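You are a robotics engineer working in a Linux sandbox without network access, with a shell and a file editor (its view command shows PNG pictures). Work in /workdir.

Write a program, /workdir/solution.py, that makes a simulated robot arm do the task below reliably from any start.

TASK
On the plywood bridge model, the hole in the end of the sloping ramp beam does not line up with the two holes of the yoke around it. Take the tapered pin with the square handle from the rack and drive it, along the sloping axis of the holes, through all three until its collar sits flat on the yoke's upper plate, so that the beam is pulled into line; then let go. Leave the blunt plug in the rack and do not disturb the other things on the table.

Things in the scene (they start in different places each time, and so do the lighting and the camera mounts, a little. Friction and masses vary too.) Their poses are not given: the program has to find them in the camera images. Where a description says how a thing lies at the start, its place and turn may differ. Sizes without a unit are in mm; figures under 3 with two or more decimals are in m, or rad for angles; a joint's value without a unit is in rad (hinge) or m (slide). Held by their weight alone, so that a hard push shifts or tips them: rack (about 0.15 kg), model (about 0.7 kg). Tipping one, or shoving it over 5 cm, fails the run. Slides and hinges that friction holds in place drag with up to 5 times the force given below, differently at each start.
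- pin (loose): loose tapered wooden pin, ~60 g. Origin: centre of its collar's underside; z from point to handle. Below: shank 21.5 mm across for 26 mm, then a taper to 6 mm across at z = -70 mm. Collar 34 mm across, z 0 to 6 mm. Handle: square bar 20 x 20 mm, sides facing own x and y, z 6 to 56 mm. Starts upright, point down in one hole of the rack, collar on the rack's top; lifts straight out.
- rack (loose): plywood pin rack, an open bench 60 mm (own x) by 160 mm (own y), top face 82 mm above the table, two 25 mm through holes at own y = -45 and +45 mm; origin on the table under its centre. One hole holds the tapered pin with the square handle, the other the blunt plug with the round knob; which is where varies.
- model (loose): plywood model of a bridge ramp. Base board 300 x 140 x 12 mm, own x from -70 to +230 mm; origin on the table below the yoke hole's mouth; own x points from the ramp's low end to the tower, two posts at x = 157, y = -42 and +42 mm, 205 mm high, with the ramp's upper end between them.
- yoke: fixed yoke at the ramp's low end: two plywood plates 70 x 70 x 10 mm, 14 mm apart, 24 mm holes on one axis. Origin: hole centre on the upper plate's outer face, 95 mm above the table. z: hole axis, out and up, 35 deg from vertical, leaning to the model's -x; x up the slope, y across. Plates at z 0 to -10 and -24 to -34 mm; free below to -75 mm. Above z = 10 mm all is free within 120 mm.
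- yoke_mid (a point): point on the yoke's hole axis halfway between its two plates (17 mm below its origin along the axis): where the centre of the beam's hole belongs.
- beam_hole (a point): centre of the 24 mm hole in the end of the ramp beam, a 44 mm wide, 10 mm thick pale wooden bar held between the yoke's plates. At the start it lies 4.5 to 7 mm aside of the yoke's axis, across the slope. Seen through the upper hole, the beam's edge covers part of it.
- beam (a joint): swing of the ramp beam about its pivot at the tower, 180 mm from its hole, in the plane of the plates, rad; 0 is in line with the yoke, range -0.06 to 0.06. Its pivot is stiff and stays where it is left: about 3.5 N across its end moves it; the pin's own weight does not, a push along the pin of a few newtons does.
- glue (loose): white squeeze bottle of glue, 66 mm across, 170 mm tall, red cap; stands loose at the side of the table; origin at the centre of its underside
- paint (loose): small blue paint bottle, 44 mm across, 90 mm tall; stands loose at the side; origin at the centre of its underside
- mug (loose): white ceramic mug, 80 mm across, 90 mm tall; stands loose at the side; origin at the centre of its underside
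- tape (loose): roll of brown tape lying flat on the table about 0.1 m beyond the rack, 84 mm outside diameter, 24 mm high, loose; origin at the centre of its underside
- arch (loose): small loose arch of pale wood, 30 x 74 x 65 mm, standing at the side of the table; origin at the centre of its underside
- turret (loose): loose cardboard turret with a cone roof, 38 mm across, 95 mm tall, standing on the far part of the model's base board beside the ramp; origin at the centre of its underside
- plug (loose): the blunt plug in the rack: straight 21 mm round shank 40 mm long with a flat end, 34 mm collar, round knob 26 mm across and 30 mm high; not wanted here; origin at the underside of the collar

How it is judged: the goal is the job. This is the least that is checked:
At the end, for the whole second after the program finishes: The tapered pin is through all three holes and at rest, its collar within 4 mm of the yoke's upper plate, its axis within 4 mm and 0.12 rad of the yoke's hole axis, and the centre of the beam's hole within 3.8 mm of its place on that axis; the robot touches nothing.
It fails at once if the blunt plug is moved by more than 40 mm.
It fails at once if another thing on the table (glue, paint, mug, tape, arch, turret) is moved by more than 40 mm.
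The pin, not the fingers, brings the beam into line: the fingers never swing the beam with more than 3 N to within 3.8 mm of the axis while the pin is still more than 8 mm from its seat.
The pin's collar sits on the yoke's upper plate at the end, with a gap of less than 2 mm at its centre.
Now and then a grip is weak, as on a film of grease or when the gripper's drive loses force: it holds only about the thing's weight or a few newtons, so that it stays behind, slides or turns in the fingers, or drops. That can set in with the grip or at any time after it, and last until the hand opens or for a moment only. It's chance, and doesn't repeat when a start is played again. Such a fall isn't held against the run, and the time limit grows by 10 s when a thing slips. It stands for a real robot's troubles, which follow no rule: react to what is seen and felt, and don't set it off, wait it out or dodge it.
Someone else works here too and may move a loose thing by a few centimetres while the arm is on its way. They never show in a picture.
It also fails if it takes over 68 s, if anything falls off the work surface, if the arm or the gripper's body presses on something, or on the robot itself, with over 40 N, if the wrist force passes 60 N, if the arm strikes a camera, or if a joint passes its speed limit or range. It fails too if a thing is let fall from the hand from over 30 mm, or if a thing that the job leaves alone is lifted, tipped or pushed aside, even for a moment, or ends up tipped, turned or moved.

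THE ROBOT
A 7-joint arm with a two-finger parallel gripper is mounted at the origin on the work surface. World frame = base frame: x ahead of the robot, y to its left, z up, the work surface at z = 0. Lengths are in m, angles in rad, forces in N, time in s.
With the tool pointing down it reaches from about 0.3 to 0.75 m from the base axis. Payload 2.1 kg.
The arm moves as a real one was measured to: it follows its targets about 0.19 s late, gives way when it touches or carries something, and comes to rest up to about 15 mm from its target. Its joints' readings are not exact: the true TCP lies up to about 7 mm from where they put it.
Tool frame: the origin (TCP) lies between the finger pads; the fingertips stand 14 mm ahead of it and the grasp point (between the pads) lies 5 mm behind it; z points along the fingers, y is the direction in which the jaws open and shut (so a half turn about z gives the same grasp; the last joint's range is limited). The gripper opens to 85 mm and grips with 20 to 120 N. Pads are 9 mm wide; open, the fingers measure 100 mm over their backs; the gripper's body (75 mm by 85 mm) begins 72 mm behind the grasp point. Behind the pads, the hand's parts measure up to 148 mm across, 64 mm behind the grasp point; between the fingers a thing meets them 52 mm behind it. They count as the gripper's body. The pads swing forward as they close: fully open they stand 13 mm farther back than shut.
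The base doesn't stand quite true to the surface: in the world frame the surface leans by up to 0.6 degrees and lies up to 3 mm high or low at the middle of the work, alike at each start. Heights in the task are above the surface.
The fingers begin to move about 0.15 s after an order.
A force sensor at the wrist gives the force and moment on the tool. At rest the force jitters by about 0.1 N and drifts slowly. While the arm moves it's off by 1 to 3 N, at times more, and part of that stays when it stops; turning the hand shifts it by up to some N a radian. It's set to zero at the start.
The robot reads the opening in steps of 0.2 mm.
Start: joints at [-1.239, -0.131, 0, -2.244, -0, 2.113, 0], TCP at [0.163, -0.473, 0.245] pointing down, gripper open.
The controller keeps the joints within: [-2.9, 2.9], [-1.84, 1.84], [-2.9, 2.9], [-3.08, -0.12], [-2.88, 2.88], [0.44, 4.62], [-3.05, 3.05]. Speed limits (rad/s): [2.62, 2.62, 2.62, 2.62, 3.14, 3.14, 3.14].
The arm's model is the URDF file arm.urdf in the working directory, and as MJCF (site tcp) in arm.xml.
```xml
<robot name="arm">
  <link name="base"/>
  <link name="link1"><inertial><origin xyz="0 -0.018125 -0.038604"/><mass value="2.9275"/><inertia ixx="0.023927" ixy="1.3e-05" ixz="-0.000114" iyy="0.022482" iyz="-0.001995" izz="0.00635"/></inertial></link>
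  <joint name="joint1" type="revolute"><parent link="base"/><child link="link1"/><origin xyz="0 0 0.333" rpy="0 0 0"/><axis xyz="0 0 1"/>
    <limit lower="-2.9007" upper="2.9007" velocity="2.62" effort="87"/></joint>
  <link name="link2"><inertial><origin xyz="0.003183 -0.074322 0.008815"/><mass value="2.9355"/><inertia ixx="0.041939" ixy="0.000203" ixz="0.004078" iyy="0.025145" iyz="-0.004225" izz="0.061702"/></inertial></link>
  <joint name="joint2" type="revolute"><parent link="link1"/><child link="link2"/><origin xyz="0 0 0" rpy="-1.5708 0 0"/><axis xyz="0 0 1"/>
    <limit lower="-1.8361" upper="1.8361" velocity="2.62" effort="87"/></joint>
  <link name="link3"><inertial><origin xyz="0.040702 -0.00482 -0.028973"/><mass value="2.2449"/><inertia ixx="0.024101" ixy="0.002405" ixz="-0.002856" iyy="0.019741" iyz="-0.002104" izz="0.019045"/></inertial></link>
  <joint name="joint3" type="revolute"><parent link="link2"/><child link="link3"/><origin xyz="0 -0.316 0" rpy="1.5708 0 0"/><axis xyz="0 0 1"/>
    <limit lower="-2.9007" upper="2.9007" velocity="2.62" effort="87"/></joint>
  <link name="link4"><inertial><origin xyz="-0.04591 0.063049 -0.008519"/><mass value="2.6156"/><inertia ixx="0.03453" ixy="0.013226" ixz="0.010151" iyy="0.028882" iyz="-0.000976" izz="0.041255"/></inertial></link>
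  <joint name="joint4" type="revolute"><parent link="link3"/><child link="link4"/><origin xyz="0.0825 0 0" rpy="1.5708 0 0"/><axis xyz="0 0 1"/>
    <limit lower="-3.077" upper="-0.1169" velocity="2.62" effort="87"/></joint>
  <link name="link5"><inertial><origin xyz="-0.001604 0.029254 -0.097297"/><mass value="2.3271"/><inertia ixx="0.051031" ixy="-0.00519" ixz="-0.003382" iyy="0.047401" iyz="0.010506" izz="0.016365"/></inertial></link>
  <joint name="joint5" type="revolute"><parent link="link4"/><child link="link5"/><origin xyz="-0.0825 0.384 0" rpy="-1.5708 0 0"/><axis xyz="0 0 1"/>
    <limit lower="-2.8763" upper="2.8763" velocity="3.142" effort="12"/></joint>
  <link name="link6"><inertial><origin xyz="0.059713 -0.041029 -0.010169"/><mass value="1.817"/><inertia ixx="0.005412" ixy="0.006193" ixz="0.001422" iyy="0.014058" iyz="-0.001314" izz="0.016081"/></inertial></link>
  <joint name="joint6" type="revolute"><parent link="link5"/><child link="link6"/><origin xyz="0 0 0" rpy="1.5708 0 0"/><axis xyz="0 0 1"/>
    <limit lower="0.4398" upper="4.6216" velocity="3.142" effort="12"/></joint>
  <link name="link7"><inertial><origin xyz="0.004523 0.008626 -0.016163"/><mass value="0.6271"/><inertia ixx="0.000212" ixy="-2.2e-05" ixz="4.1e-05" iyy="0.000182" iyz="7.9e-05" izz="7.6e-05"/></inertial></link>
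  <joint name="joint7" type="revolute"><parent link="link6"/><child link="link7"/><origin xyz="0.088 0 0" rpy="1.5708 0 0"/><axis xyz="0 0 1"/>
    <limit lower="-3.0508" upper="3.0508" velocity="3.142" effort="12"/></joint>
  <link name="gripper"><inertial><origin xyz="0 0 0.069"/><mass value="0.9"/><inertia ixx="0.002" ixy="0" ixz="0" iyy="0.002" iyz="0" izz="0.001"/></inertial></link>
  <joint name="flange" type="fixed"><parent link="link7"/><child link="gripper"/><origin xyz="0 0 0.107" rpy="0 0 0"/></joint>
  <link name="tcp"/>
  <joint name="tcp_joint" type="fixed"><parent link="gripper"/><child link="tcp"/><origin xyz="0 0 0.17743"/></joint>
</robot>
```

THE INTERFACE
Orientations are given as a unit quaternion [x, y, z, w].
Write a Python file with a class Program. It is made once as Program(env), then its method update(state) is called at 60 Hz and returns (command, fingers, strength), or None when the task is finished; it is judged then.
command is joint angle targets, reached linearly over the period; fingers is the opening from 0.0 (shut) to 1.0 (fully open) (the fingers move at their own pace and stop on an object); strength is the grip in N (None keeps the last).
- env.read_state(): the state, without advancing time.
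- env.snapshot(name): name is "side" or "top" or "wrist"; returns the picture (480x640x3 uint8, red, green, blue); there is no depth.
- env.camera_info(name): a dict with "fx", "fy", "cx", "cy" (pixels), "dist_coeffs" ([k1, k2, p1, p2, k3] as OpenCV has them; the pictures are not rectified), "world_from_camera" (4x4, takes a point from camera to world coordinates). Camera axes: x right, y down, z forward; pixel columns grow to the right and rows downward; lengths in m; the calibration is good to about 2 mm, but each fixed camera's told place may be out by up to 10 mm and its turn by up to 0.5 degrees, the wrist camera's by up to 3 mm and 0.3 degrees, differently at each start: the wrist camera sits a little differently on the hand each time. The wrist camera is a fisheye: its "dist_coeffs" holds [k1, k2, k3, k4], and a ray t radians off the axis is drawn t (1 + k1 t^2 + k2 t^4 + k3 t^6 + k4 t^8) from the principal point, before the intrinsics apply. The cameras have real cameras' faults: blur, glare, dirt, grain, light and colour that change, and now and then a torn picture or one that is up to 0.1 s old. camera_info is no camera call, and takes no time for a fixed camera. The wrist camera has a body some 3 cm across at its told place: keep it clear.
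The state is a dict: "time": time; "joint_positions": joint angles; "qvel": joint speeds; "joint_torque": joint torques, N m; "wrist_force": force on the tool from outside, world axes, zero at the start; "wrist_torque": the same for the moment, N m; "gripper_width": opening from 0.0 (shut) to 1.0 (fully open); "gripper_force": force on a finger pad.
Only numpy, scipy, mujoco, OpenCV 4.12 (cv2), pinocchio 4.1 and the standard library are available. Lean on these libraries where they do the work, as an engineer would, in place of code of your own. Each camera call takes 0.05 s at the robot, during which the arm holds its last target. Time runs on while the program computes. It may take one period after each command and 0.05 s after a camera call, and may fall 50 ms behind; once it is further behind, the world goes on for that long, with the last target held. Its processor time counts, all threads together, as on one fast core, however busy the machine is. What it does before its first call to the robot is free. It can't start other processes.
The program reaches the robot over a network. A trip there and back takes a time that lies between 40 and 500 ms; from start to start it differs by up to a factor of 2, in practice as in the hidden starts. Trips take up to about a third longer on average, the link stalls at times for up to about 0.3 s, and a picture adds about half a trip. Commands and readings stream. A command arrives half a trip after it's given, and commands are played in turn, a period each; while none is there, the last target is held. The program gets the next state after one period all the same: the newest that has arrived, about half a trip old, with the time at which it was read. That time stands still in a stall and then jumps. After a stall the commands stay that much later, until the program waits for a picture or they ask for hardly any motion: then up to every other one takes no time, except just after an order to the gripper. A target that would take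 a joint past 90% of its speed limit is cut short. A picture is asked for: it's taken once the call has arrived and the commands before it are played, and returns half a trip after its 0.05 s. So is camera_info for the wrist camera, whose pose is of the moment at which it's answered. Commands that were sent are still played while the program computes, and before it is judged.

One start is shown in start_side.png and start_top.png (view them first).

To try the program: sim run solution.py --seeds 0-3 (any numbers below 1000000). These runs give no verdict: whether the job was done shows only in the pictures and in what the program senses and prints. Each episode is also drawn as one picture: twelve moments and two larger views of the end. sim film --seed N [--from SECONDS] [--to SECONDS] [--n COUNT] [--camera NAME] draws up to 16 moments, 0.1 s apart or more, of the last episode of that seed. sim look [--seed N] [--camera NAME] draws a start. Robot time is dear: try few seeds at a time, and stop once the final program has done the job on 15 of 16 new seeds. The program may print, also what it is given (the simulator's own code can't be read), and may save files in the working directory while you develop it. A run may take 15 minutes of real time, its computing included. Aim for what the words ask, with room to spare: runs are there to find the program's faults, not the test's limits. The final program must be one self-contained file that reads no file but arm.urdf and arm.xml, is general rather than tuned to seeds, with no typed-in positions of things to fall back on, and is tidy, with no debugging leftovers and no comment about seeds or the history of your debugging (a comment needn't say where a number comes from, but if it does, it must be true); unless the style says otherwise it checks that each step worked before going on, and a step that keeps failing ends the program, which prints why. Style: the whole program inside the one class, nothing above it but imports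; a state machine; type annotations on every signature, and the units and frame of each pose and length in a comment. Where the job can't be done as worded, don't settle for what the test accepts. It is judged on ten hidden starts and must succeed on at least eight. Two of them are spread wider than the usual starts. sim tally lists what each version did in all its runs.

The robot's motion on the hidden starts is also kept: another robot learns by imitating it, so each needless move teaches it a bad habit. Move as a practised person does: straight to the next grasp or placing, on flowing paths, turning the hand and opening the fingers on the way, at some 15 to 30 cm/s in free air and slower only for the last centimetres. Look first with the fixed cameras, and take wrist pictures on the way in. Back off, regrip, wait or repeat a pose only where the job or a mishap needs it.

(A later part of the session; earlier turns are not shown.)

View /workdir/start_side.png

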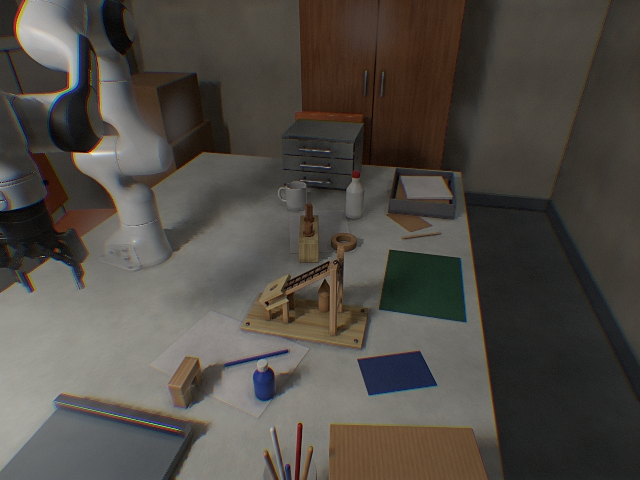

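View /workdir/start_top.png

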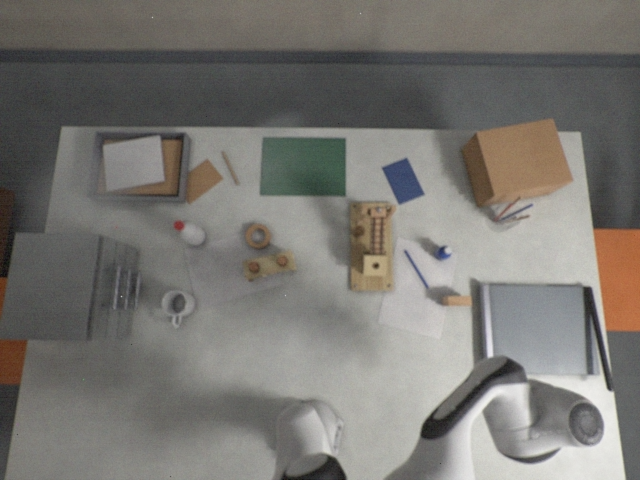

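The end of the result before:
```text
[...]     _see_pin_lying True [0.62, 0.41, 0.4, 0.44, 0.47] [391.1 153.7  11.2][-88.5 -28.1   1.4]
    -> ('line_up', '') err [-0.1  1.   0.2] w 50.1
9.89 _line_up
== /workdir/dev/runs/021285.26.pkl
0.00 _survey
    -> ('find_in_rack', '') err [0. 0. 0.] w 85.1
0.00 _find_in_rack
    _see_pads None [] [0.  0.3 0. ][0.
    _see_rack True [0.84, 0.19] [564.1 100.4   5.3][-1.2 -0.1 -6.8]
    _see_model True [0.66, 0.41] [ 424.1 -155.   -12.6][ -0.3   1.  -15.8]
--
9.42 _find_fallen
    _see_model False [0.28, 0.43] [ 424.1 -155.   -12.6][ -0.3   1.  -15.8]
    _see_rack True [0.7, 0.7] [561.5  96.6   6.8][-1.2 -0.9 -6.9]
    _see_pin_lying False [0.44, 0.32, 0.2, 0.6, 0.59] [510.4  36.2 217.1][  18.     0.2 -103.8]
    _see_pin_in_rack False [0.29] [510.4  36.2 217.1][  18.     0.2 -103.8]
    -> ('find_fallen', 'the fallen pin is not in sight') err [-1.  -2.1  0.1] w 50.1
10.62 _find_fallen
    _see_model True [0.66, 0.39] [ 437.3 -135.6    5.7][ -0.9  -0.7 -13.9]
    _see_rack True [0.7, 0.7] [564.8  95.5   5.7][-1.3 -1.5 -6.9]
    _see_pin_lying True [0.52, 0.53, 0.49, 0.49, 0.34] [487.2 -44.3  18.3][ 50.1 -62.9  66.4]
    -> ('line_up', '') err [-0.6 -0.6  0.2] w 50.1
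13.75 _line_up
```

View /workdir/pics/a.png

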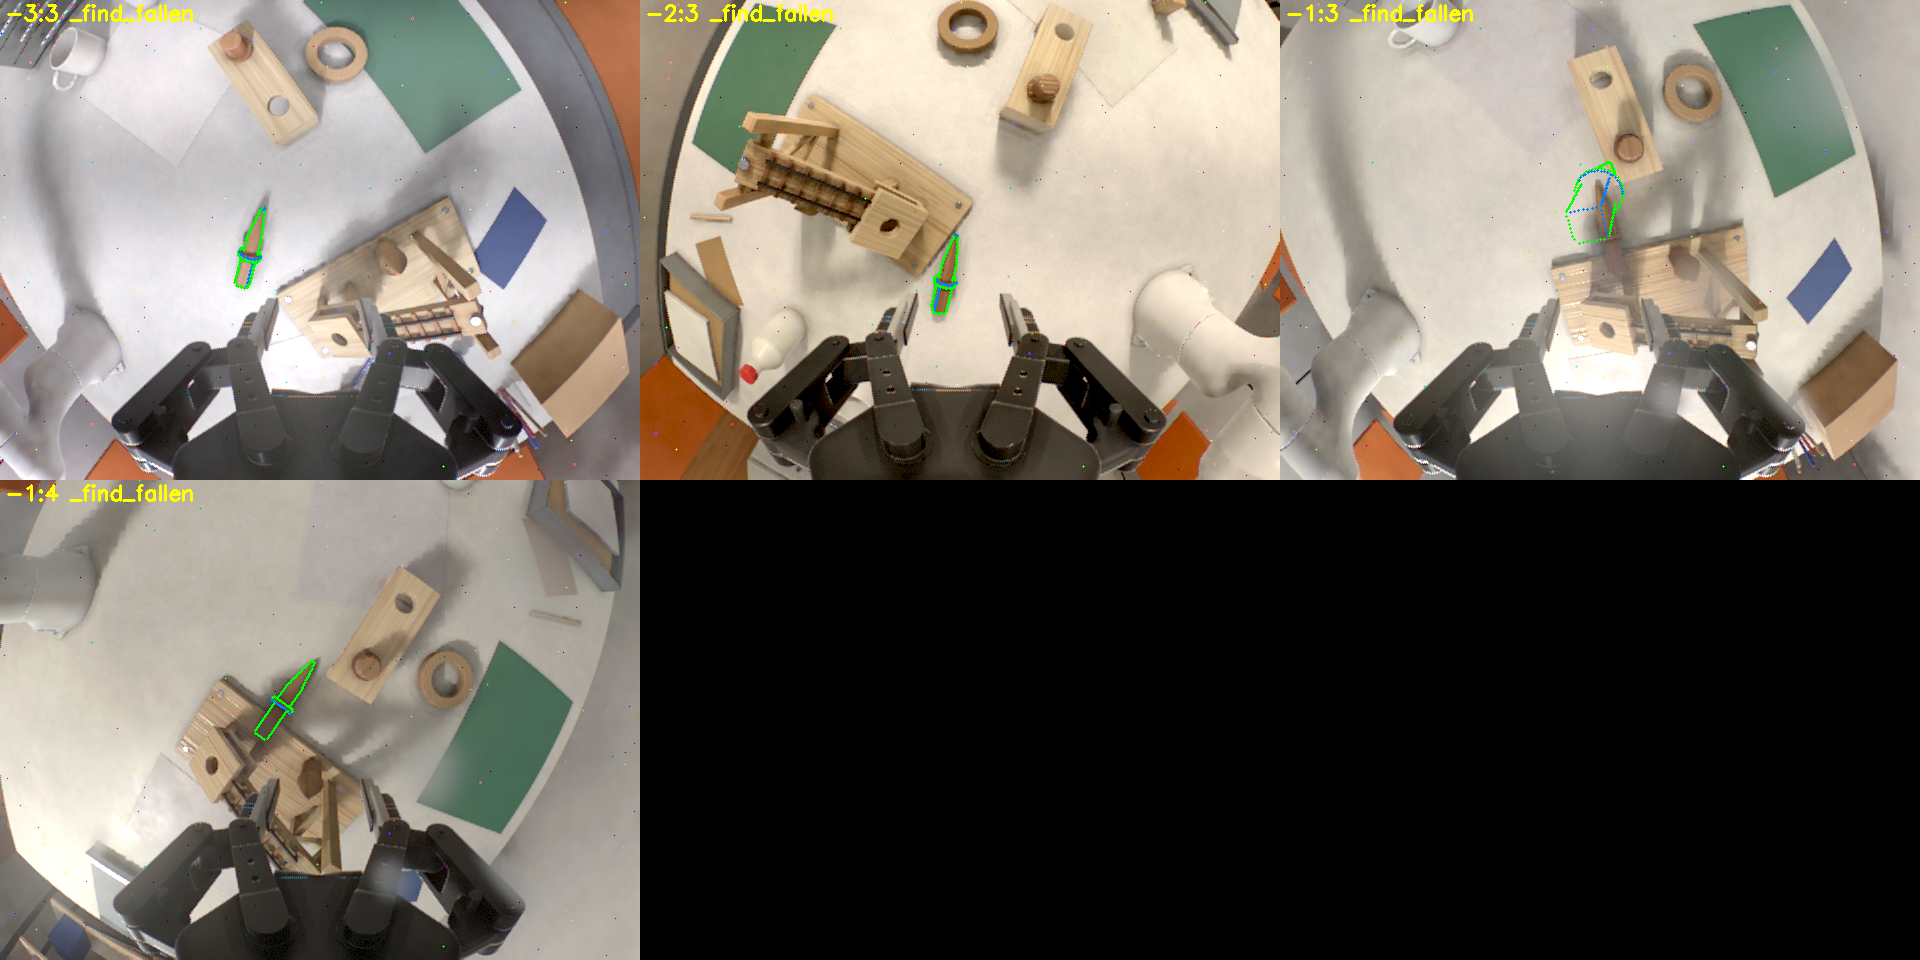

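```bash
cd /workdir && cat -n solution.py | sed -n 1,480p
```

```bash
cd /workdir && ls dev dev/runs | head -120; cat dev/fault.py dev/logged.py dev/tr.py dev/ed.py
```

```text
     1	import itertools
     2	from collections.abc import Callable, Generator, Sequence
     3	from typing import Any, NamedTuple
     4	
     5	import cv2
     6	import numpy as np
     7	import pinocchio
     8	from scipy.interpolate import CubicSpline
     9	from scipy.ndimage import convolve1d
    10	from scipy.spatial import ConvexHull
    11	
    12	
    13	class Program:
    14	    """Takes the tapered pin from the rack and drives it through the yoke and the beam.
    15	
    16	    The handle is gripped at a slant. The hand then stays near upright at the sloping yoke,
    17	    clear of the elbow's limit, and the wrist camera sees the pin from the side.
    18	
    19	    Units are m, rad, N and s unless a comment says mm or px. A pose is a 4x4 matrix; "a_from_b"
    20	    takes points from frame b to frame a. "World" is the base frame as the joint readings give it.
    21	    """
    22	
    23	    Steps = Generator[None, None, Any]  # yields once per control period
    24	    Legs = list[tuple[np.ndarray, float]]  # (joints in rad, TCP speed on the way there in m/s)
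    25	    Elbow = tuple[float, float]  # rough second and third joint (rad), which set the elbow's sideways lean
    26	    Blockers = Sequence[tuple[Sequence["Program.Solid"], np.ndarray]]  # (shape, world_from_shape)
    27	
    28	    class Solid(NamedTuple):
    29	        """A convex part of a thing, in the thing's frame (m)."""
    30	        edges: np.ndarray  # per sample: point, tangent, normals of the two faces that meet there
    31	        planes: np.ndarray  # per face: outward normal and offset
    32	        rounding: float  # radius of its edges
    33	
    34	    class Outline(NamedTuple):
    35	        """The edge samples of a shape that the wrist camera sees."""
    36	        points: np.ndarray  # m, shape's frame
    37	        pixels: np.ndarray  # px
    38	        normals: np.ndarray  # outward unit vectors in the picture
    39	        rim: np.ndarray  # True on the silhouette, False on a crease
    40	
    41	    class View(NamedTuple):
    42	        """A wrist picture, prepared for fitting."""
    43	        tool: np.ndarray  # world_from_tool when it was taken
    44	        hand: list["Program.Solid"]  # the hand's shape then
    45	        slopes: np.ndarray  # relative gradients per px: brightness and redness along x, then along y
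    46	        brightness: np.ndarray
    47	        redness: np.ndarray  # 0 on the table, larger on wood, largest on the pin
    48	
    49	    class Failure(Exception):
    50	        """A step has failed too often."""
    51	
    52	    PERIOD = 1 / 60  # s
    53	    MAX_VISITS = 6  # entries into one state before the program gives up
    54	
    55	    # Arm: joint ranges short of a flipped wrist (rad), cruising speeds (rad/s), working posture (rad).
    56	    LOWER = np.array([-2.9, -1.84, -2.9, -3.08, -2.3, 0.44, -3.05])
    57	    UPPER = np.array([2.9, 1.84, 2.9, -0.12, 2.3, 3.25, 3.05])
    58	    CRUISE = np.array([1.1, 1.1, 1.1, 1.1, 1.4, 1.4, 1.6])
    59	    POSTURE = np.array([0.0, 0.0, 0.0, -2.2, 0.0, 2.0, 2.1])
    60	    # Leaning the elbow turns the last joint away from its limit. Each lean comes with its cost.
    61	    UPRIGHT = (0.0, 0.0)
    62	    ELBOWS = [(UPRIGHT, 0.0)] + [((a * second, b * third), cost) for second, third, cost in
    63	                                 ((0.38, 0.65, 0.15), (0.55, 0.85, 0.6)) for a in (-1, 1) for b in (-1, 1)]
    64	    # The arm follows its targets like springs and dampers in the joints (N m/rad, N m s/rad) and at
    65	    # the flange (N/m and N m/rad, N s/m and N m s/rad), against dry friction that grows with load.
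    66	    JOINT_SPRING = np.array([40.0, 30.0, 50.0, 25.0, 35.0, 25.0, 10.0])
    67	    JOINT_DAMPER = np.array([4.0, 6.0, 5.0, 5.0, 3.0, 2.0, 1.0])
    68	    FLANGE_SPRING = np.array([400.0, 400.0, 400.0, 15.0, 15.0, 15.0])
    69	    FLANGE_DAMPER = np.array([37.0, 37.0, 37.0, 2.0, 2.0, 2.0])
    70	    FRICTION = np.array([0.67, 0.29, 0.62, 0.83, 0.83, 0.52, 0.385])  # N m
    71	    FRICTION_PER_LOAD = np.array([0.0, 0.02, 0.0, 0.002, 0.0, 0.025, 0.0])  # N m per N m of gravity torque
    72	    VISCOSITY = np.array([0.39, 0.34, 0.3, 0.08, 0.24, 0.12, 0.06])  # N m s/rad
    73	    ROTOR = np.array([0.23, 0.24, 0.15, 0.13, 0.09, 0.03, 0.05])  # kg m^2, inertia that arm.urdf leaves out
    74	    SAG = 1.9  # N, weight at the flange that the arm does not hold up by itself
    75	
    76	    # Hand.
    77	    STROKE = 0.085  # m between the pads when fully open
    78	    OPENING = 0.050  # m between the pads around the handle
    79	    GRIP = 80.0  # N
    80	    GRASP_BACK = 0.005  # m from the TCP back to the grasp point
    81	    # Spheres that cover the hand and its camera: centre (tool frame) and radius, m.
    82	    HAND = np.array([[0, 0.028, -0.005, 0.012], [0, -0.028, -0.005, 0.012], [0, 0.04, -0.05, 0.024],
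    83	                     [0, -0.04, -0.05, 0.024], [0, 0, -0.11, 0.05], [0, 0, -0.17, 0.05],
    84	                     [0, 0, -0.24, 0.06], [-0.083, 0, -0.165, 0.027]])
    85	
    86	    # Slants of the grasp (rad between the fingers and the pin) with their costs: pin standing, pin lying.
    87	    SLANTS = ((0.52, 0.0), (0.35, 0.8), (0.17, 2.0))
    88	    TABLE_SLANTS = ((0.95, 0.0), (0.75, 0.3), (1.15, 0.5), (1.35, 1.5))
    89	
    90	    # Things.
    91	    HANDLE = 0.020  # m across
    92	    GRASP_HEIGHT = 0.030  # m, grasp point along the pin's z
    93	    SHANK = 0.070  # m from the pin's point to its collar
    94	    PIN_WEIGHT = 0.6  # N
    95	    RACK_HOLES = ((0.0, -0.045, 0.082), (0.0, 0.045, 0.082))  # m, rack frame
    96	    BEAM_LENGTH = 0.180  # m from the beam's hole to its pivot
    97	
    98	    # Motion.
    99	    FAST, SLOW = 0.27, 0.09  # m/s in free air and over the last centimetres
   100	    SIGHT_GAP = 0.045  # m from the plate to the pin's point when both are looked at
   101	    # Speed along the axis (m/s) over the depth of the pin's point (m): slow at the mouth and at the seat.
   102	    PACE = ((-0.022, -0.004, 0.014, 0.022, 0.038, 0.062, 0.069, 0.075),
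   103	            (0.08, 0.04, 0.04, 0.055, 0.04, 0.04, 0.018, 0.008))
   104	    # Force down the slope (N) over the same depth (m).
   105	    BEARING = ((0.034, 0.044, 0.058, 0.068), (0.0, 3.5, 3.5, 5.5))
   106	    DOUBT = 0.015  # m, extra berth given to the model in passing
   107	    BARRED = 100.0  # cost of a pose that is out of reach or touches something
   108	    MAX_PUSH = 38.0  # N along the pin
   109	
   110	    def __init__(self, env: Any) -> None:
   111	        self.env = env
   112	        self.arm = pinocchio.buildModelFromUrdf("arm.urdf")
   113	        self.arm_data = self.arm.createData()
   114	        self.tcp = self.arm.getFrameId("tcp")
   115	        self.flange = self.arm.getFrameId("gripper")
   116	        self.down = self._pose(turn=(np.pi, 0, 0))  # a tool that points along -z
   117	        self.model_from_yoke = self._pose((0, 0, 0.095), (0, -np.radians(35), 0))
   118	        self._build_shapes()
   119	
   120	        self.state: dict[str, Any] = {}
   121	        self.view: Program.View | None = None
   122	        self.joints = np.zeros(7)  # rad, where the arm is meant to be
   123	        self.command = np.zeros(7)  # rad
   124	        self.home = np.eye(4)  # world_from_tool at the start, out of the top camera's way
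   125	        self.posture = self.POSTURE.copy()  # rad, with the hand turned to the side that suits the layout
   126	        self.elbow = self.UPRIGHT
   127	        self.opening = self.STROKE  # m
   128	        self.held = False
   129	        self.felt_seat = False  # the last push ended against a stop at the seat's depth
   130	        self.lens = np.eye(3), np.zeros(4)  # wrist camera matrix (px) and fisheye coefficients
   131	        self.told_mount = np.eye(4)  # tool_from_camera as told
   132	        self.mount = np.eye(4)  # tool_from_camera as corrected by the sight of the pads
   133	        self.model = np.eye(4)  # world_from_model
   134	        self.rack = np.eye(4)  # world_from_rack
   135	        self.pin = np.eye(4)  # world_from_pin while it is not held
   136	        self.plug = self._pose((0, 0, -1))  # world_from_plug, out of the way until it has been seen
   137	        self.place = "rack"  # where the pin is, or was taken from: "rack", "table" or "yoke"
   138	        self.vantages = itertools.cycle((0.0, -0.9, -1.8))  # rad, hand's turns when looking for a fallen pin
   139	        self.pin_from_tool = np.eye(4)  # the grasp, planned or seen
   140	        self.roll = 0.0  # rad, turn of the held pin about the yoke's axis
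   141	        self.beam_offset = 0.0  # m, beam's hole along the yoke's y
   142	        self.machine = self._run()
   143	
   144	    def update(self, state: dict[str, Any]) -> tuple[np.ndarray, float, float] | None:
   145	        self.state = state
   146	        try:
   147	            next(self.machine)
   148	        except StopIteration:
   149	            return None
   150	        except self.Failure as failure:
   151	            print(f"Giving up: {failure}")
   152	            return None
   153	        return self.command, self.opening / self.STROKE, self.GRIP
   154	
   155	    # ---------------------------------------------------------------- state machine
   156	
   157	    def _run(self) -> Steps:
   158	        """Runs the states. Each returns the next one's name and, after a mishap, what went wrong."""
   159	        states: dict[str, Callable[[], Program.Steps]] = {
   160	            "survey": self._survey, "find_in_rack": self._find_in_rack, "find_fallen": self._find_fallen,
   161	            "line_up": self._line_up, "grasp": self._grasp, "carry": self._carry, "aim": self._aim,
   162	            "drive": self._drive, "release": self._release, "inspect": self._inspect}
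   163	        visits = dict.fromkeys(states, 0)
   164	        self.joints = self.state["joint_positions"].copy()
   165	        self.command = self.joints.copy()
   166	        self.home = self._tool()
   167	        info = self.env.camera_info("wrist")
   168	        self.lens = self._camera_matrix(info), np.asarray(info["dist_coeffs"], float)
   169	        self.told_mount = self.mount = self._inverse(self.home) @ info["world_from_camera"]
   170	        name, last_mishap = "survey", ""
   171	        while name != "done":
   172	            visits[name] += 1
   173	            if visits[name] > self.MAX_VISITS:
   174	                raise self.Failure(f"step '{name}' keeps failing: {last_mishap}")
   175	            name, mishap = yield from states[name]()
   176	            if mishap:
   177	                last_mishap = mishap
   178	                print(f"{self.state['time']:.1f} s: {mishap}")
   179	        print("The pin is seated.")
   180	
   181	    def _survey(self) -> Steps:
   182	        """Finds the model and the rack in the top camera."""
   183	        if np.linalg.norm((self._tool() - self.home)[:3, 3]) > 0.05:
   184	            yield from self._travel(self._pose((0, 0, 0.08)) @ self.home, 0.33)
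   185	        image = self.env.snapshot("top")
   186	        board, board_score = self._find_slab(image, 0.012, (0.30, 0.14), None)
   187	        self.model = board @ self._pose((-0.08, 0, 0))
   188	        self.rack, rack_score = self._find_slab(image, 0.082, (0.06, 0.16), board)
   189	        if min(board_score, rack_score) < 0.08:
   190	            yield from self._wait(0.2)
   191	            return "survey", "the top camera does not show the model and the rack"
   192	        self._plan_posture()
   193	        return "carry" if self.held else "find_in_rack", ""
   194	
   195	    def _find_in_rack(self) -> Steps:
   196	        """Looks down at the rack to tell the pin from the plug and see how its handle is turned."""
   197	        self.opening, self.place = self.OPENING, "rack"
   198	        turn = np.arctan2(self.rack[1, 3], self.rack[0, 3]) - self.posture[6]
   199	        above = self._pose(self.rack[:3, 3] + (0, 0, 0.225), (0, 0, turn)) @ self._hold(0.4)
   200	        yield from self._travel(above, 0.24)
   201	        if not (yield from self._observe(self._see_rack)):
   202	            return "survey", "the rack is not where it was"
   203	        self._see_model(0.55)
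   204	        if not self._see_pin_in_rack():
   205	            self.pin = self.rack
   206	            return "find_fallen", "the pin is not in the rack"
   207	        return "line_up", ""
   208	
   209	    def _find_fallen(self) -> Steps:
   210	        """Looks for the pin lying near where it was lost, from another side each time."""
   211	        self.opening, self.place = self.OPENING, "table"
   212	        spot = self.pin[:3, 3] * (1, 1, 0)
   213	        turn = np.arctan2(spot[1], spot[0]) - self.posture[6] - next(self.vantages) * np.sign(self.posture[6])
   214	        above = self._pose(spot + (0, 0, 0.27), (0, 0, turn)) @ self.down @ self._pose((0.06, 0, 0))
   215	        yield from self._travel(above, 0.24)
   216	        yield from self._look()
   217	        self._see_model(0.55)
   218	        self._see_rack(0.55)
   219	        if self._see_pin_lying(0.24):
   220	            return "line_up", ""
   221	        if self._see_pin_in_rack():
   222	            self.place = "rack"
   223	            return "line_up", ""
   224	        return "find_fallen", "the fallen pin is not in sight"
   225	
   226	    def _line_up(self) -> Steps:
   227	        """Brings the open fingers just over the handle and looks again."""
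   228	        grasp = self._plan_grasp()
   229	        over = self._pose(0.06 * self._way_out()) @ grasp
   230	        yield from self._glide(self._route(self.joints, self._reach(over, self.elbow)), 0.45)
   231	        before = self.pin
   232	        sight, search = {"rack": (lambda: self._see_rack() and self._see_pin_in_rack(), "find_in_rack"),
   233	                         "table": (lambda: self._see_pin_lying(0.04), "find_fallen"),
   234	                         "yoke": (lambda: self._see_model() and self._see_pin_in_yoke(), "find_fallen")}[self.place]
   235	        if not (yield from self._observe(sight)):
   236	            return search, "the pin is not under the hand"
   237	        self.pin = max(self._sides(), key=lambda side: side[:3, 0] @ before[:3, 0])
   238	        if np.linalg.norm((self.pin - before)[:3, 3]) > 0.014 or np.abs(self.pin - before)[:3, :3].max() > 0.3:
   239	            return "line_up", "the pin has been moved"
   240	        return "grasp", ""
   241	
   242	    def _grasp(self) -> Steps:
   243	        """Comes down around the handle and closes on it."""
   244	        grasp = self.pin @ self.pin_from_tool
   245	        rest = self.state["wrist_force"].copy()
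   246	
   247	        def untouched() -> bool:
   248	            return np.linalg.norm(self.state["wrist_force"] - rest) < 8.0
   249	
   250	        legs = self._legs([(self._pose(0.025 * self._way_out()) @ grasp, 0.15), (grasp, self.SLOW)])
< truncated lines 251-260 >
...[1, 0], seen[0, 0]))
   261	                return "drive", ""
   262	            mishap = "the fingers did not close on the handle"
   263	            yield from self._open()
   264	        return "line_up", mishap
   265	
   266	    def _carry(self) -> Steps:
   267	        """Lifts the pin clear and swings it onto the yoke's axis."""
   268	        start = self._tool(self.joints)
   269	        rise = max((0.242 if self.place == "rack" else 0.19) - start[2, 3], 0.0)  # m
   270	        legs = self._legs([(self._pose((0, 0, share * rise)) @ start, speed)
   271	                           for share, speed in ((0.25, 0.12), (0.6, 0.2), (1.0, 0.25))])
   272	        legs += self._route_to_yoke(legs[-1][0])
   273	        if (yield from self._glide(legs, watch=self._still_held)):
   274	            return "aim", ""
   275	        in_hole = self.place == "rack" and np.linalg.norm((self.pin - self.rack)[:2, 3]) < 0.07
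   276	        return "find_in_rack" if in_hole else "find_fallen", "the pin slipped out of the fingers"
   277	
   278	    def _aim(self) -> Steps:
   279	        """Looks at pin and yoke together, and lines the pin up again if it is far off the axis."""
   280	        seen = yield from self._observe(self._see_pin_in_hand)
   281	        if not self._still_held():
   282	            return "find_fallen", "the pin slipped out of the fingers"
   283	        if not seen:
   284	            return "aim", "the pin cannot be made out in the fingers"
   285	        if not (self._see_model() or (yield from self._observe(self._see_model))):
   286	            return "survey", "the model is not where it was"
   287	        self._see_beam()
   288	        point = self._point_in_yoke()
   289	        askew = np.linalg.norm(np.cross(self.pin[:3, 2], self._yoke()[:3, 2]))  # rad
   290	        cost, joints = self._price_insertion(self.pin_from_tool, self.roll, self.elbow)
   291	        in_reach = cost < self.BARRED and abs(joints - self.joints).max() < 0.7
   292	        if in_reach and np.hypot(*point[:2]) < point[2] - 0.01 < 0.07 and point[2] > 0.024 and askew < 0.15:
   293	            return "drive", ""
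   294	        yield from self._glide(self._route_to_yoke(self.joints), 0.4)
   295	        return "aim", "the model has been moved, or the pin has turned in the fingers"
   296	
   297	    def _drive(self) -> Steps:
   298	        """Brings the point into the hole and pushes the pin on until its collar meets the plate.
   299	
   300	        A push along the sloping axis alone would slide the model over the table, so the pin also
   301	        bears down the slope, which turns the whole force toward the vertical."""
   302	        yoke = self._yoke()
   303	        rest = self.state["wrist_force"].copy()
   304	        wanted = deepest = -self._point_in_yoke()[2]  # m, depth of the point below the plate's face
   305	        path = self._axis_path(wanted)
   306	        speed, since = 0.0, self.state["time"]  # m/s along the axis; s, when the pin last advanced
   307	        push, steady = 0.0, 0.0  # N along the axis, lightly and heavily smoothed
   308	        while True:
   309	            point = self._point_in_yoke()
   310	            depth = -point[2] - 0.7 * max(point[0] - 0.002, 0) * (point[2] < 0)  # less any sliding of the model
   311	            if depth > deepest + 0.0006:
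   312	                deepest, since = depth, self.state["time"]
   313	            push += 0.35 * (float((self.state["wrist_force"] - rest) @ yoke[:3, 2]) - push)
   314	            if depth < 0.024 and (push > 4.5 and depth > -0.008 or push > 8.0 or not self._holding()):
   315	                yield from self._relax()
   316	                yield from self._glide(self._legs([(self._on_axis(gap), 0.12) for gap in (0.01, self.SIGHT_GAP)]), 0.35)
   317	                return "aim", "the pin's point did not go in"
   318	            self.felt_seat = depth > self.SHANK - 0.005 and push > 5.0 and self.state["time"] > since + 0.15
   319	            if self.felt_seat:
   320	                return "release", ""
   321	            if depth > 0.04 and (not self._holding() or point[0] < -0.014):
   322	                return "release", "the pin slipped in the fingers"
   323	            if push > self.MAX_PUSH or wanted > path.x[-1]:
   324	                return "release", "the pin stopped short of its seat"
   325	
   326	            pace = np.interp(min(wanted, depth + 0.025), *self.PACE)  # brisker while the pin is held back
   327	            gain = float(np.clip((pace - speed) / 0.08, -0.4, 0.4))  # m/s^2
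   328	            speed += gain * self.PERIOD
   329	            wanted += speed * self.PERIOD
   330	            steady += 0.08 * (push - steady)
   331	            bearing = np.interp(wanted, *self.BEARING) + 0.25 * max(steady - 5.0, 0.0)
   332	            self._servo(path(wanted), path(wanted, 1) * speed, path(wanted, 2) * speed ** 2 + path(wanted, 1) * gain,
   333	                        -bearing * yoke[:3, 0], self._apply(yoke, np.array([0, 0, -0.012])))
   334	            yield
   335	
   336	    def _release(self) -> Steps:
   337	        """Lets go and backs away along the axis."""
   338	        yield from self._relax()
   339	        self.pin, self.place = self._tool() @ self._inverse(self.pin_from_tool), "yoke"
   340	        yield from self._open()
   341	        axis, start = self._yoke()[:3, 2], self._tool(self.joints)
   342	        yield from self._glide(self._legs([(self._pose(back * axis) @ start, 0.18) for back in (0.03, 0.06)]), 0.4)
   343	        return "inspect", ""
   344	
   345	    def _inspect(self) -> Steps:
   346	        """Checks that the stop that was felt is the collar lying on the plate."""
   347	        if not (yield from self._observe(lambda: self._see_model() and self._see_pin_in_yoke())):
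   348	            return "find_fallen", "the pin is not in the yoke"
   349	        gap = (self._inverse(self._yoke()) @ self.pin)[2, 3]
   350	        if self.felt_seat and gap < 0.0035:  # the picture gives the gap to about 2 mm
   351	            return "done", ""
   352	        return "line_up", f"the pin needs another push, its collar seems {1000 * gap:.0f} mm off the plate"
   353	
   354	    # ---------------------------------------------------------------- planning
   355	
   356	    def _yoke(self) -> np.ndarray:
   357	        """world_from_yoke."""
   358	        return self.model @ self.model_from_yoke
   359	
   360	    def _way_out(self) -> np.ndarray:
   361	        """The direction (world axes) from which the fingers come to the handle."""
   362	        return np.array([0.0, 0.0, 1.0]) if self.place == "table" else self.pin[:3, 2]
   363	
   364	    def _sides(self) -> list[np.ndarray]:
   365	        """The poses (world_from_pin) from whose x side the pin may be gripped.
   366	
   367	        A lying pin is taken from above; the closing jaws roll its handle square."""
   368	        if self.place != "table":
   369	            return [self.pin @ self._pose(turn=(0, 0, quarter * np.pi / 2)) for quarter in range(4)]
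   370	        return [self.pin @ self._pose(turn=(0, 0, np.arctan2(self.pin[2, 1], self.pin[2, 0])))]
   371	
   372	    def _hold(self, slant: float, point: Sequence[float] = (0, 0, GRASP_HEIGHT)) -> np.ndarray:
   373	        """pin_from_tool for a grasp at point (m, pin frame) with the hand leaning by slant (rad)
   374	        to its camera's side."""
   375	        return self._pose(point) @ self.down @ self._pose(turn=(0, slant, 0)) @ self._pose((0, 0, self.GRASP_BACK))
   376	
   377	    def _grasp_terms(self, pin_from_tool: np.ndarray) -> tuple[float, np.ndarray]:
   378	        """Slant (rad) and grasp point (m, pin frame) of a grasp, once the jaws have centred the handle."""
   379	        point = self._apply(pin_from_tool, np.array([0, 0, -self.GRASP_BACK])) * (1, 0, 1)
   380	        return float(np.arctan2(pin_from_tool[0, 2], -pin_from_tool[2, 2])), point
   381	
   382	    def _on_axis(self, gap: float) -> np.ndarray:
   383	        """world_from_tool that puts the held pin's point gap (m) above the upper plate.
   384	
   385	        The point enters halfway between the yoke's hole and the beam's, where there is most room."""
   386	        aside = np.interp(gap, (-0.050, -0.022), (0.0, self.beam_offset / 2))
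   387	        pin = self._pose((0, aside, gap + self.SHANK), (0, 0, self.roll))
   388	        return self._yoke() @ pin @ self.pin_from_tool
   389	
   390	    def _axis_path(self, first: float) -> CubicSpline:
   391	        """Joints (rad) over the point's depth (m), easing from the present pose at depth first onto the axis."""
   392	        depths = np.arange(first, max(first, self.SHANK) + 0.04, 0.004)
   393	        knots = np.array([joints for joints, _ in self._legs([(self._on_axis(-depth), 0.0) for depth in depths])])
   394	        eased = np.clip((depths - first) / max(-0.008 - first, 0.016), 0, 1)
   395	        return CubicSpline(depths, knots + np.outer(0.5 + 0.5 * np.cos(np.pi * eased), self.joints - knots[0]))
   396	
   397	    def _point_in_yoke(self) -> np.ndarray:
   398	        """The held pin's point (m, yoke frame)."""
   399	        pin = self._tool() @ self._inverse(self.pin_from_tool)
   400	        return (self._inverse(self._yoke()) @ pin @ (0, 0, -self.SHANK, 1))[:3]
   401	
   402	    def _plan_posture(self) -> None:
   403	        """Chooses the side to which the hand is turned: away from the model unless the insertion suffers."""
   404	        away = np.sign((self._inverse(self.model) @ self.rack)[1, 3])
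   405	        options = []
   406	        for side, price in ((away, 0.0), (-away, 0.5)):
   407	            posture = self.POSTURE * (1, 1, 1, 1, 1, 1, side)
   408	            options.append((self._plan_insertion(self._hold(self.SLANTS[0][0]), posture)[0] + price, posture))
   409	        self.posture = min(options, key=lambda option: option[0])[1]
   410	
   411	    def _plan_grasp(self) -> np.ndarray:
   412	        """Chooses the side and slant of the grasp and returns it as world_from_tool."""
   413	        if self.place == "table":  # the fingertips stop 8 mm past the handle's axis, short of the table
   414	            holds = [(self._hold(slant, (0.019 * np.sin(slant) + 0.0045 * np.cos(slant) - 0.008, 0, 0.035)), price)
   415	                     for slant, price in self.TABLE_SLANTS]
   416	            twists = (0.0, -0.2, 0.2)  # rad, which the closing jaws take out
   417	        else:
   418	            holds, twists = [(self._hold(slant), price) for slant, price in self.SLANTS], (0.0,)
   419	        best = (self.BARRED, self.pin, self.pin_from_tool)
   420	        for hold, price in holds:
   421	            options = []
   422	            for side, twist in itertools.product(self._sides(), twists):
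   423	                grasp = self._pose((0, 0, 0.035), (twist, 0, 0)) @ self._pose((0, 0, -0.035)) @ hold
   424	                joints = self._reach(side @ grasp, self.elbow)
   425	                cost = price + self._price(side @ grasp, joints, 0.03) + 5 * abs(twist)
   426	                options.append((cost + 0.4 * abs(joints[6] - self.joints[6]), side, grasp))
   427	            option = min(options, key=lambda option: option[0])
   428	            if option[0] < best[0] and (self.place == "yoke" or self._plan_insertion(hold, self.posture)[0] < self.BARRED):
   429	                best = option
   430	        if best[0] >= self.BARRED:
   431	            raise self.Failure("no grasp of the pin is within reach and clear of the other things")
   432	        _, self.pin, self.pin_from_tool = best
   433	        return self.pin @ self.pin_from_tool
   434	
   435	    def _plan_insertion(self, pin_from_tool: np.ndarray, start: np.ndarray) -> tuple[float, float, Elbow]:
   436	        """Cost, turn of the pin about the yoke's axis (rad) and elbow of the best insertion from joints start."""
   437	        best = (self.BARRED, 0.0, self.UPRIGHT)
   438	        for elbow, price in self.ELBOWS:
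   439	            if best[0] < price + 0.5:
   440	                break
   441	            for roll in np.radians(np.arange(-180, 180, 15) if elbow == self.UPRIGHT else (180, 150, -150, 120, -120)):
   442	                cost, joints = self._price_insertion(pin_from_tool, roll, elbow)
   443	                cost += price + abs(joints - start) @ (0, 0, 0.2, 0, 0.2, 0, 0.4)
   444	                best = min(best, (cost, roll, elbow))
   445	        return best
   446	
   447	    def _price_insertion(self, pin_from_tool: np.ndarray, roll: float, elbow: Elbow) -> tuple[float, np.ndarray]:
   448	        """Cost of driving the pin with this grasp, turn (rad) and elbow, and the joints (rad) it starts from."""
   449	        tools = [self._yoke() @ self._pose((0, 0, height), (0, 0, roll)) @ pin_from_tool
   450	                 for height in np.linspace(self.SHANK + self.SIGHT_GAP, 0, 3)]
   451	        first = joints = self._reach(tools[0], elbow)
   452	        cost = 0.0
   453	        for tool in tools:
   454	            joints = self._solve(tool, joints, elbow)
   455	            cost = max(cost, self._price(tool, joints, 0.02))
   456	            if cost >= self.BARRED:
   457	                break
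   458	        return cost + 0.3 * abs(joints[2] - first[2]), first
   459	
   460	    def _price(self, tool: np.ndarray, joints: np.ndarray, room: float) -> float:
   461	        """Cost of reaching world_from_tool with joints (rad) near their limits or with less than room (m)."""
   462	        margin = min((joints - self.LOWER).min(), (self.UPPER - joints).min())
   463	        if margin < 0.06 or np.abs(self._tool(joints) - tool).max() > 1e-3:
   464	            return self.BARRED
   465	        clearance = self._clearance(tool, self.HAND[2:])
   466	        return self.BARRED if clearance < 0.003 else 12 * max(0.2 - margin, 0) + 60 * max(room - clearance, 0)
   467	
   468	    def _clearance(self, frame: np.ndarray, spheres: np.ndarray, doubt: float = 0.0) -> float:
   469	        """Least distance (m) from spheres, given in frame, to the table, the rack, the plug and
   470	        the model, which may be doubt (m) nearer than it is thought to be."""
   471	        centres = self._apply(frame, spheres[:, :3])
   472	        distance = centres[:, 2]
   473	        for shape, pose, margin in ((self.model_shape + self.ramp_shape, self.model, doubt),
   474	                                    (self.rack_shape, self.rack, 0.0), (self.plug_shape, self.plug, 0.0)):
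   475	            local = self._apply(self._inverse(pose), centres)
   476	            for solid in shape:
   477	                distance = np.minimum(distance, (local @ solid.planes[:, :3].T + solid.planes[:, 3]).max(1) - margin)
   478	        return float((distance - spheres[:, 3]).min())
   479	
   480	    def _route_to_yoke(self, first: np.ndarray) -> Legs:
```

```text
dev:
d0
d1
ed.py
eng.py
ev.py
explore.py
fault.py
grab.py
lib.py
logged.py
mode
plan_test.py
replay.py
runs
show.py
show2.py
sum.py
sysid.py
sysid2.py
sysid3.py
t1.py
t2.py
t3.py
t4.py
t5.py
t6.py
t7.py
t8.py
t9.py
tr.py
v0.py
v1.py
v2.py
v3.py

dev/runs:
020112.37.pkl
020320.99.pkl
020321.71.pkl
020324.35.pkl
020346.55.pkl
020627.20.pkl
020627.35.pkl
020627.82.pkl
020631.23.pkl
020650.00.pkl
020845.51.pkl
021104.17.pkl
021126.93.pkl
021127.95.pkl
021128.26.pkl
021131.36.pkl
021152.63.pkl
021222.98.pkl
021256.16.pkl
021279.63.pkl
021280.17.pkl
021285.26.pkl
import sys;sys.path.insert(0,'/workdir/dev')
import numpy as np, logged
class Program(logged.Program):
    def __init__(s,env):
        super().__init__(env);s.mode,*a=open('/workdir/dev/mode').read().split();s.k=0;s.left=None
        s.at=int(np.random.default_rng().uniform(float(a[0]),float(a[1]))*60) if a else 0
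    def update(s,st):
        if s.mode=='short' and s.phase=='_drive' and s.left is None and -s._point_in_yoke()[2]>0.030: s.MAX_PUSH=-9;s.left=0
        if s.mode=='short' and s.phase=='_release': s.MAX_PUSH=38
        r=super().update(st)
        if r is None: return r
        if s.mode=='drop' and s.phase=='_carry' and s.left is None:
            s.k+=1
            if s.k>s.at: s.left=35;print('drop at',s.at/60,s._tool()[:3,3])
        if s.mode=='drop' and s.left: s.left-=1;r=(r[0],.026/.085,r[2])
        return r
import sys,os,time,pickle;sys.path.insert(0,'/workdir')
import numpy as np, importlib.util
_s=importlib.util.spec_from_file_location('sol','/workdir/solution.py');sol=importlib.util.module_from_spec(_s);sys.modules['sol']=sol;_s.loader.exec_module(sol)
np.set_printoptions(precision=1,suppress=True,linewidth=200)
import cv2
def show(T): return f"{T[:3,3]*1e3}{np.degrees(cv2.Rodrigues(T[:3,:3])[0].ravel())}"
class Env:
    def __init__(s,env,p): s.e=env;s.p=p
    def read_state(s): return s.e.read_state()
    def camera_info(s,n):
        i=s.e.camera_info(n);s.p.infos[n]=i;return i
    def snapshot(s,n):
        t=s.e.read_state()['time'];im=s.e.snapshot(n);p=s.p
        if not p.pics: p.delay=s.e.read_state()['time']-t-.02
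        p.pics.append(dict(cam=n,im=im,state=s.e.read_state(),k=len(p.log),phase=p.phase,vars=p.vars()));return im
class Program(sol.Program):
    def __init__(s,env):
        s.delay=.25;s.pics=[];s.log=[];s.infos={};s.phase='';s.ev=[];s.fits=[]
        super().__init__(Env(env,s))
        import inspect
        for n in [n for n in dir(sol.Program) if n.startswith('_see_')]: s.wrap(n)
        for n in [n for n in dir(sol.Program) if inspect.isgeneratorfunction(getattr(sol.Program,n)) and n not in('_run','_wait','_glide','_look','_close','_travel','_open','_observe','_relax')]: s.wrapg(n)
    def vars(s): return {k:(v.copy() if hasattr(v,'copy') else v) for k,v in s.__dict__.items() if isinstance(v,(np.ndarray,float,int,str,bool)) or k in('lens','elbow')}
    def _fit(s,shape,*a,**k):
        r=super()._fit(shape,*a,**k);s.fits.append(round(r[1],2));return r
    def wrap(s,n):
        f=getattr(s,n)
        def g(*a,**k):
            s.fits=[];r=f(*a,**k)
            d=show(s.mount@np.linalg.inv(s.told_mount))[:16] if 'pads' in n else '%.1f %s'%(np.degrees(s._grasp_terms(s.pin_from_tool)[0]),s._grasp_terms(s.pin_from_tool)[1]*1e3) if 'hand' in n else show(np.linalg.inv(s.model@s.model_from_yoke)@s.pin) if 'in_yoke' in n else show(s.pin) if 'pin' in n else show(s.rack) if 'rack' in n else show(s.model) if 'model' in n else f'{s.beam_offset*1e3:.1f} point {s._point_in_yoke()*1e3}'
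            s.ev.append(f"    {n} {r} {s.fits[-5:]} {d}");s.pics[-1]['after']=s.vars();return r
        setattr(s,n,g)
    def wrapg(s,n):
        f=getattr(s,n)
        def g(*a,**k):
            s.phase=n;s.ev.append(f"{s.state['time']:.2f} {n}");r=yield from f(*a,**k)
            s.ev.append(f"    -> {r} err {(s._tool()-s._tool(s.joints))[:3,3]*1e3} w {s._width()*1e3:.1f}");return r
        setattr(s,n,g)
    def update(s,st):
        try: r=super().update(st)
        except Exception:
            import traceback;s.ev.append(traceback.format_exc());print(s.ev[-1]);r=None
        if r is not None: s.log.append(dict(st=st,cmd=r[0].copy(),f=r[1],ref=s.joints.copy(),phase=s.phase))
        if r is None or len(s.log)%900==0:
            if not hasattr(s,'nm'): s.nm=f'{time.time()%100000:09.2f}'
            pickle.dump(dict(log=s.log,pics=s.pics,infos=s.infos,ev=s.ev,delay=s.delay),open(f'/workdir/dev/runs/{s.nm}.pkl','wb'))
            if r is None: print('log',s.nm,'delay %.2f'%s.delay)
        return r
def draw(p,im,items,f=3,crop=None):
    v=cv2.resize((np.clip(im[...,::-1]/np.percentile(im,99),0,1)**.7*255).astype(np.uint8),None,fx=f,fy=f,interpolation=cv2.INTER_CUBIC)
    for it in items:
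        sh,T=it[:2];_,uv,n,sil=p._outline(sh,T,it[2] if len(it)>2 else ())
        for u,s in zip(uv,sil): cv2.circle(v,tuple(np.round((u+.5)*f-.5).astype(int)),1,(0,255,0) if s else (255,128,0),-1)
    if crop: x,y,w,h=crop;v=v[y*f:(y+h)*f,x*f:(x+w)*f]
    return v
def grid(a,n):
    a=list(a)
    while len(a)%n: a.append(a[0]*0)
    return np.vstack([np.hstack(a[i:i+n]) for i in range(0,len(a),n)])
import sys;sys.path.insert(0,'/workdir/dev')
from logged import *
import glob
def load(k):
    fs=sorted(glob.glob('/workdir/dev/runs/*.pkl'));return pickle.load(open(fs[int(k)] if k[0]=='-' else [f for f in fs if k in f][0],'rb'))
class E:
    def __init__(s,D): s.D=D
    def read_state(s): return s.p['state']
    def camera_info(s,n): return s.D['infos'][n]
    def snapshot(s,n): return s.p['im']
def at(D,i,which='vars'):
    e=E(D);p=Program(e);e.p=D['pics'][i];p.__dict__.update(e.p.get(which,e.p['vars']));p.state=e.p['state']
    if e.p['cam']=='wrist': list(p._look())
    return p
if __name__=='__main__':
    D=load(sys.argv[1]);ph=sys.argv[2].split(',');step=int(sys.argv[3]) if len(sys.argv)>3 else 6
    L=D['log'];lag=round(D['delay']*60)
    for k in range(0,len(L),step):
        l=L[k]
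        if l['phase'][1:] not in ph: continue
        i=max(j for j,x in enumerate(D['pics']) if x['k']<=k)
        if k==0 or 'p' not in dir() or i!=pi: p=at(D,i,'after');pi=i
        p.state=l['st'];Y=p.model@p.model_from_yoke;R=Y[:3,:3].T if l['phase'] in('_drive','_release','_aim') else np.eye(3)
        print('%.2f'%l['st']['time'],l['phase'][1:5],'pt',p._point_in_yoke()*1e3 if l['phase'] in('_drive','_release','_aim') else p._tool()[:3,3]*1e3,'err',R@(p._tool()-p._tool(L[max(k-lag,0)]['ref']))[:3,3]*1e3,'F',R@l['st']['wrist_force'],'w %.1f g %.0f'%(p._width()*1e3,l['st']['gripper_force']))
class Ed:
    def __init__(s): s.s=open('/workdir/solution.py').read()
    def r(s,a,b):
        assert s.s.count(a)==1,(s.s.count(a),a);s.s=s.s.replace(a,b)
    def m(s,name,new):
        import re
        a=s.s.index(f'    def {name}(');k=re.search(r'\n\n    (def |@|# ---)',s.s[a:])
        b=a+k.start()+1 if k else len(s.s)
        s.s=s.s[:a]+new.strip('\n')+'\n'+s.s[b:] if new else s.s[:a]+s.s[b+1:]
    def w(s): open('/workdir/solution.py','w').write(s.s)
```

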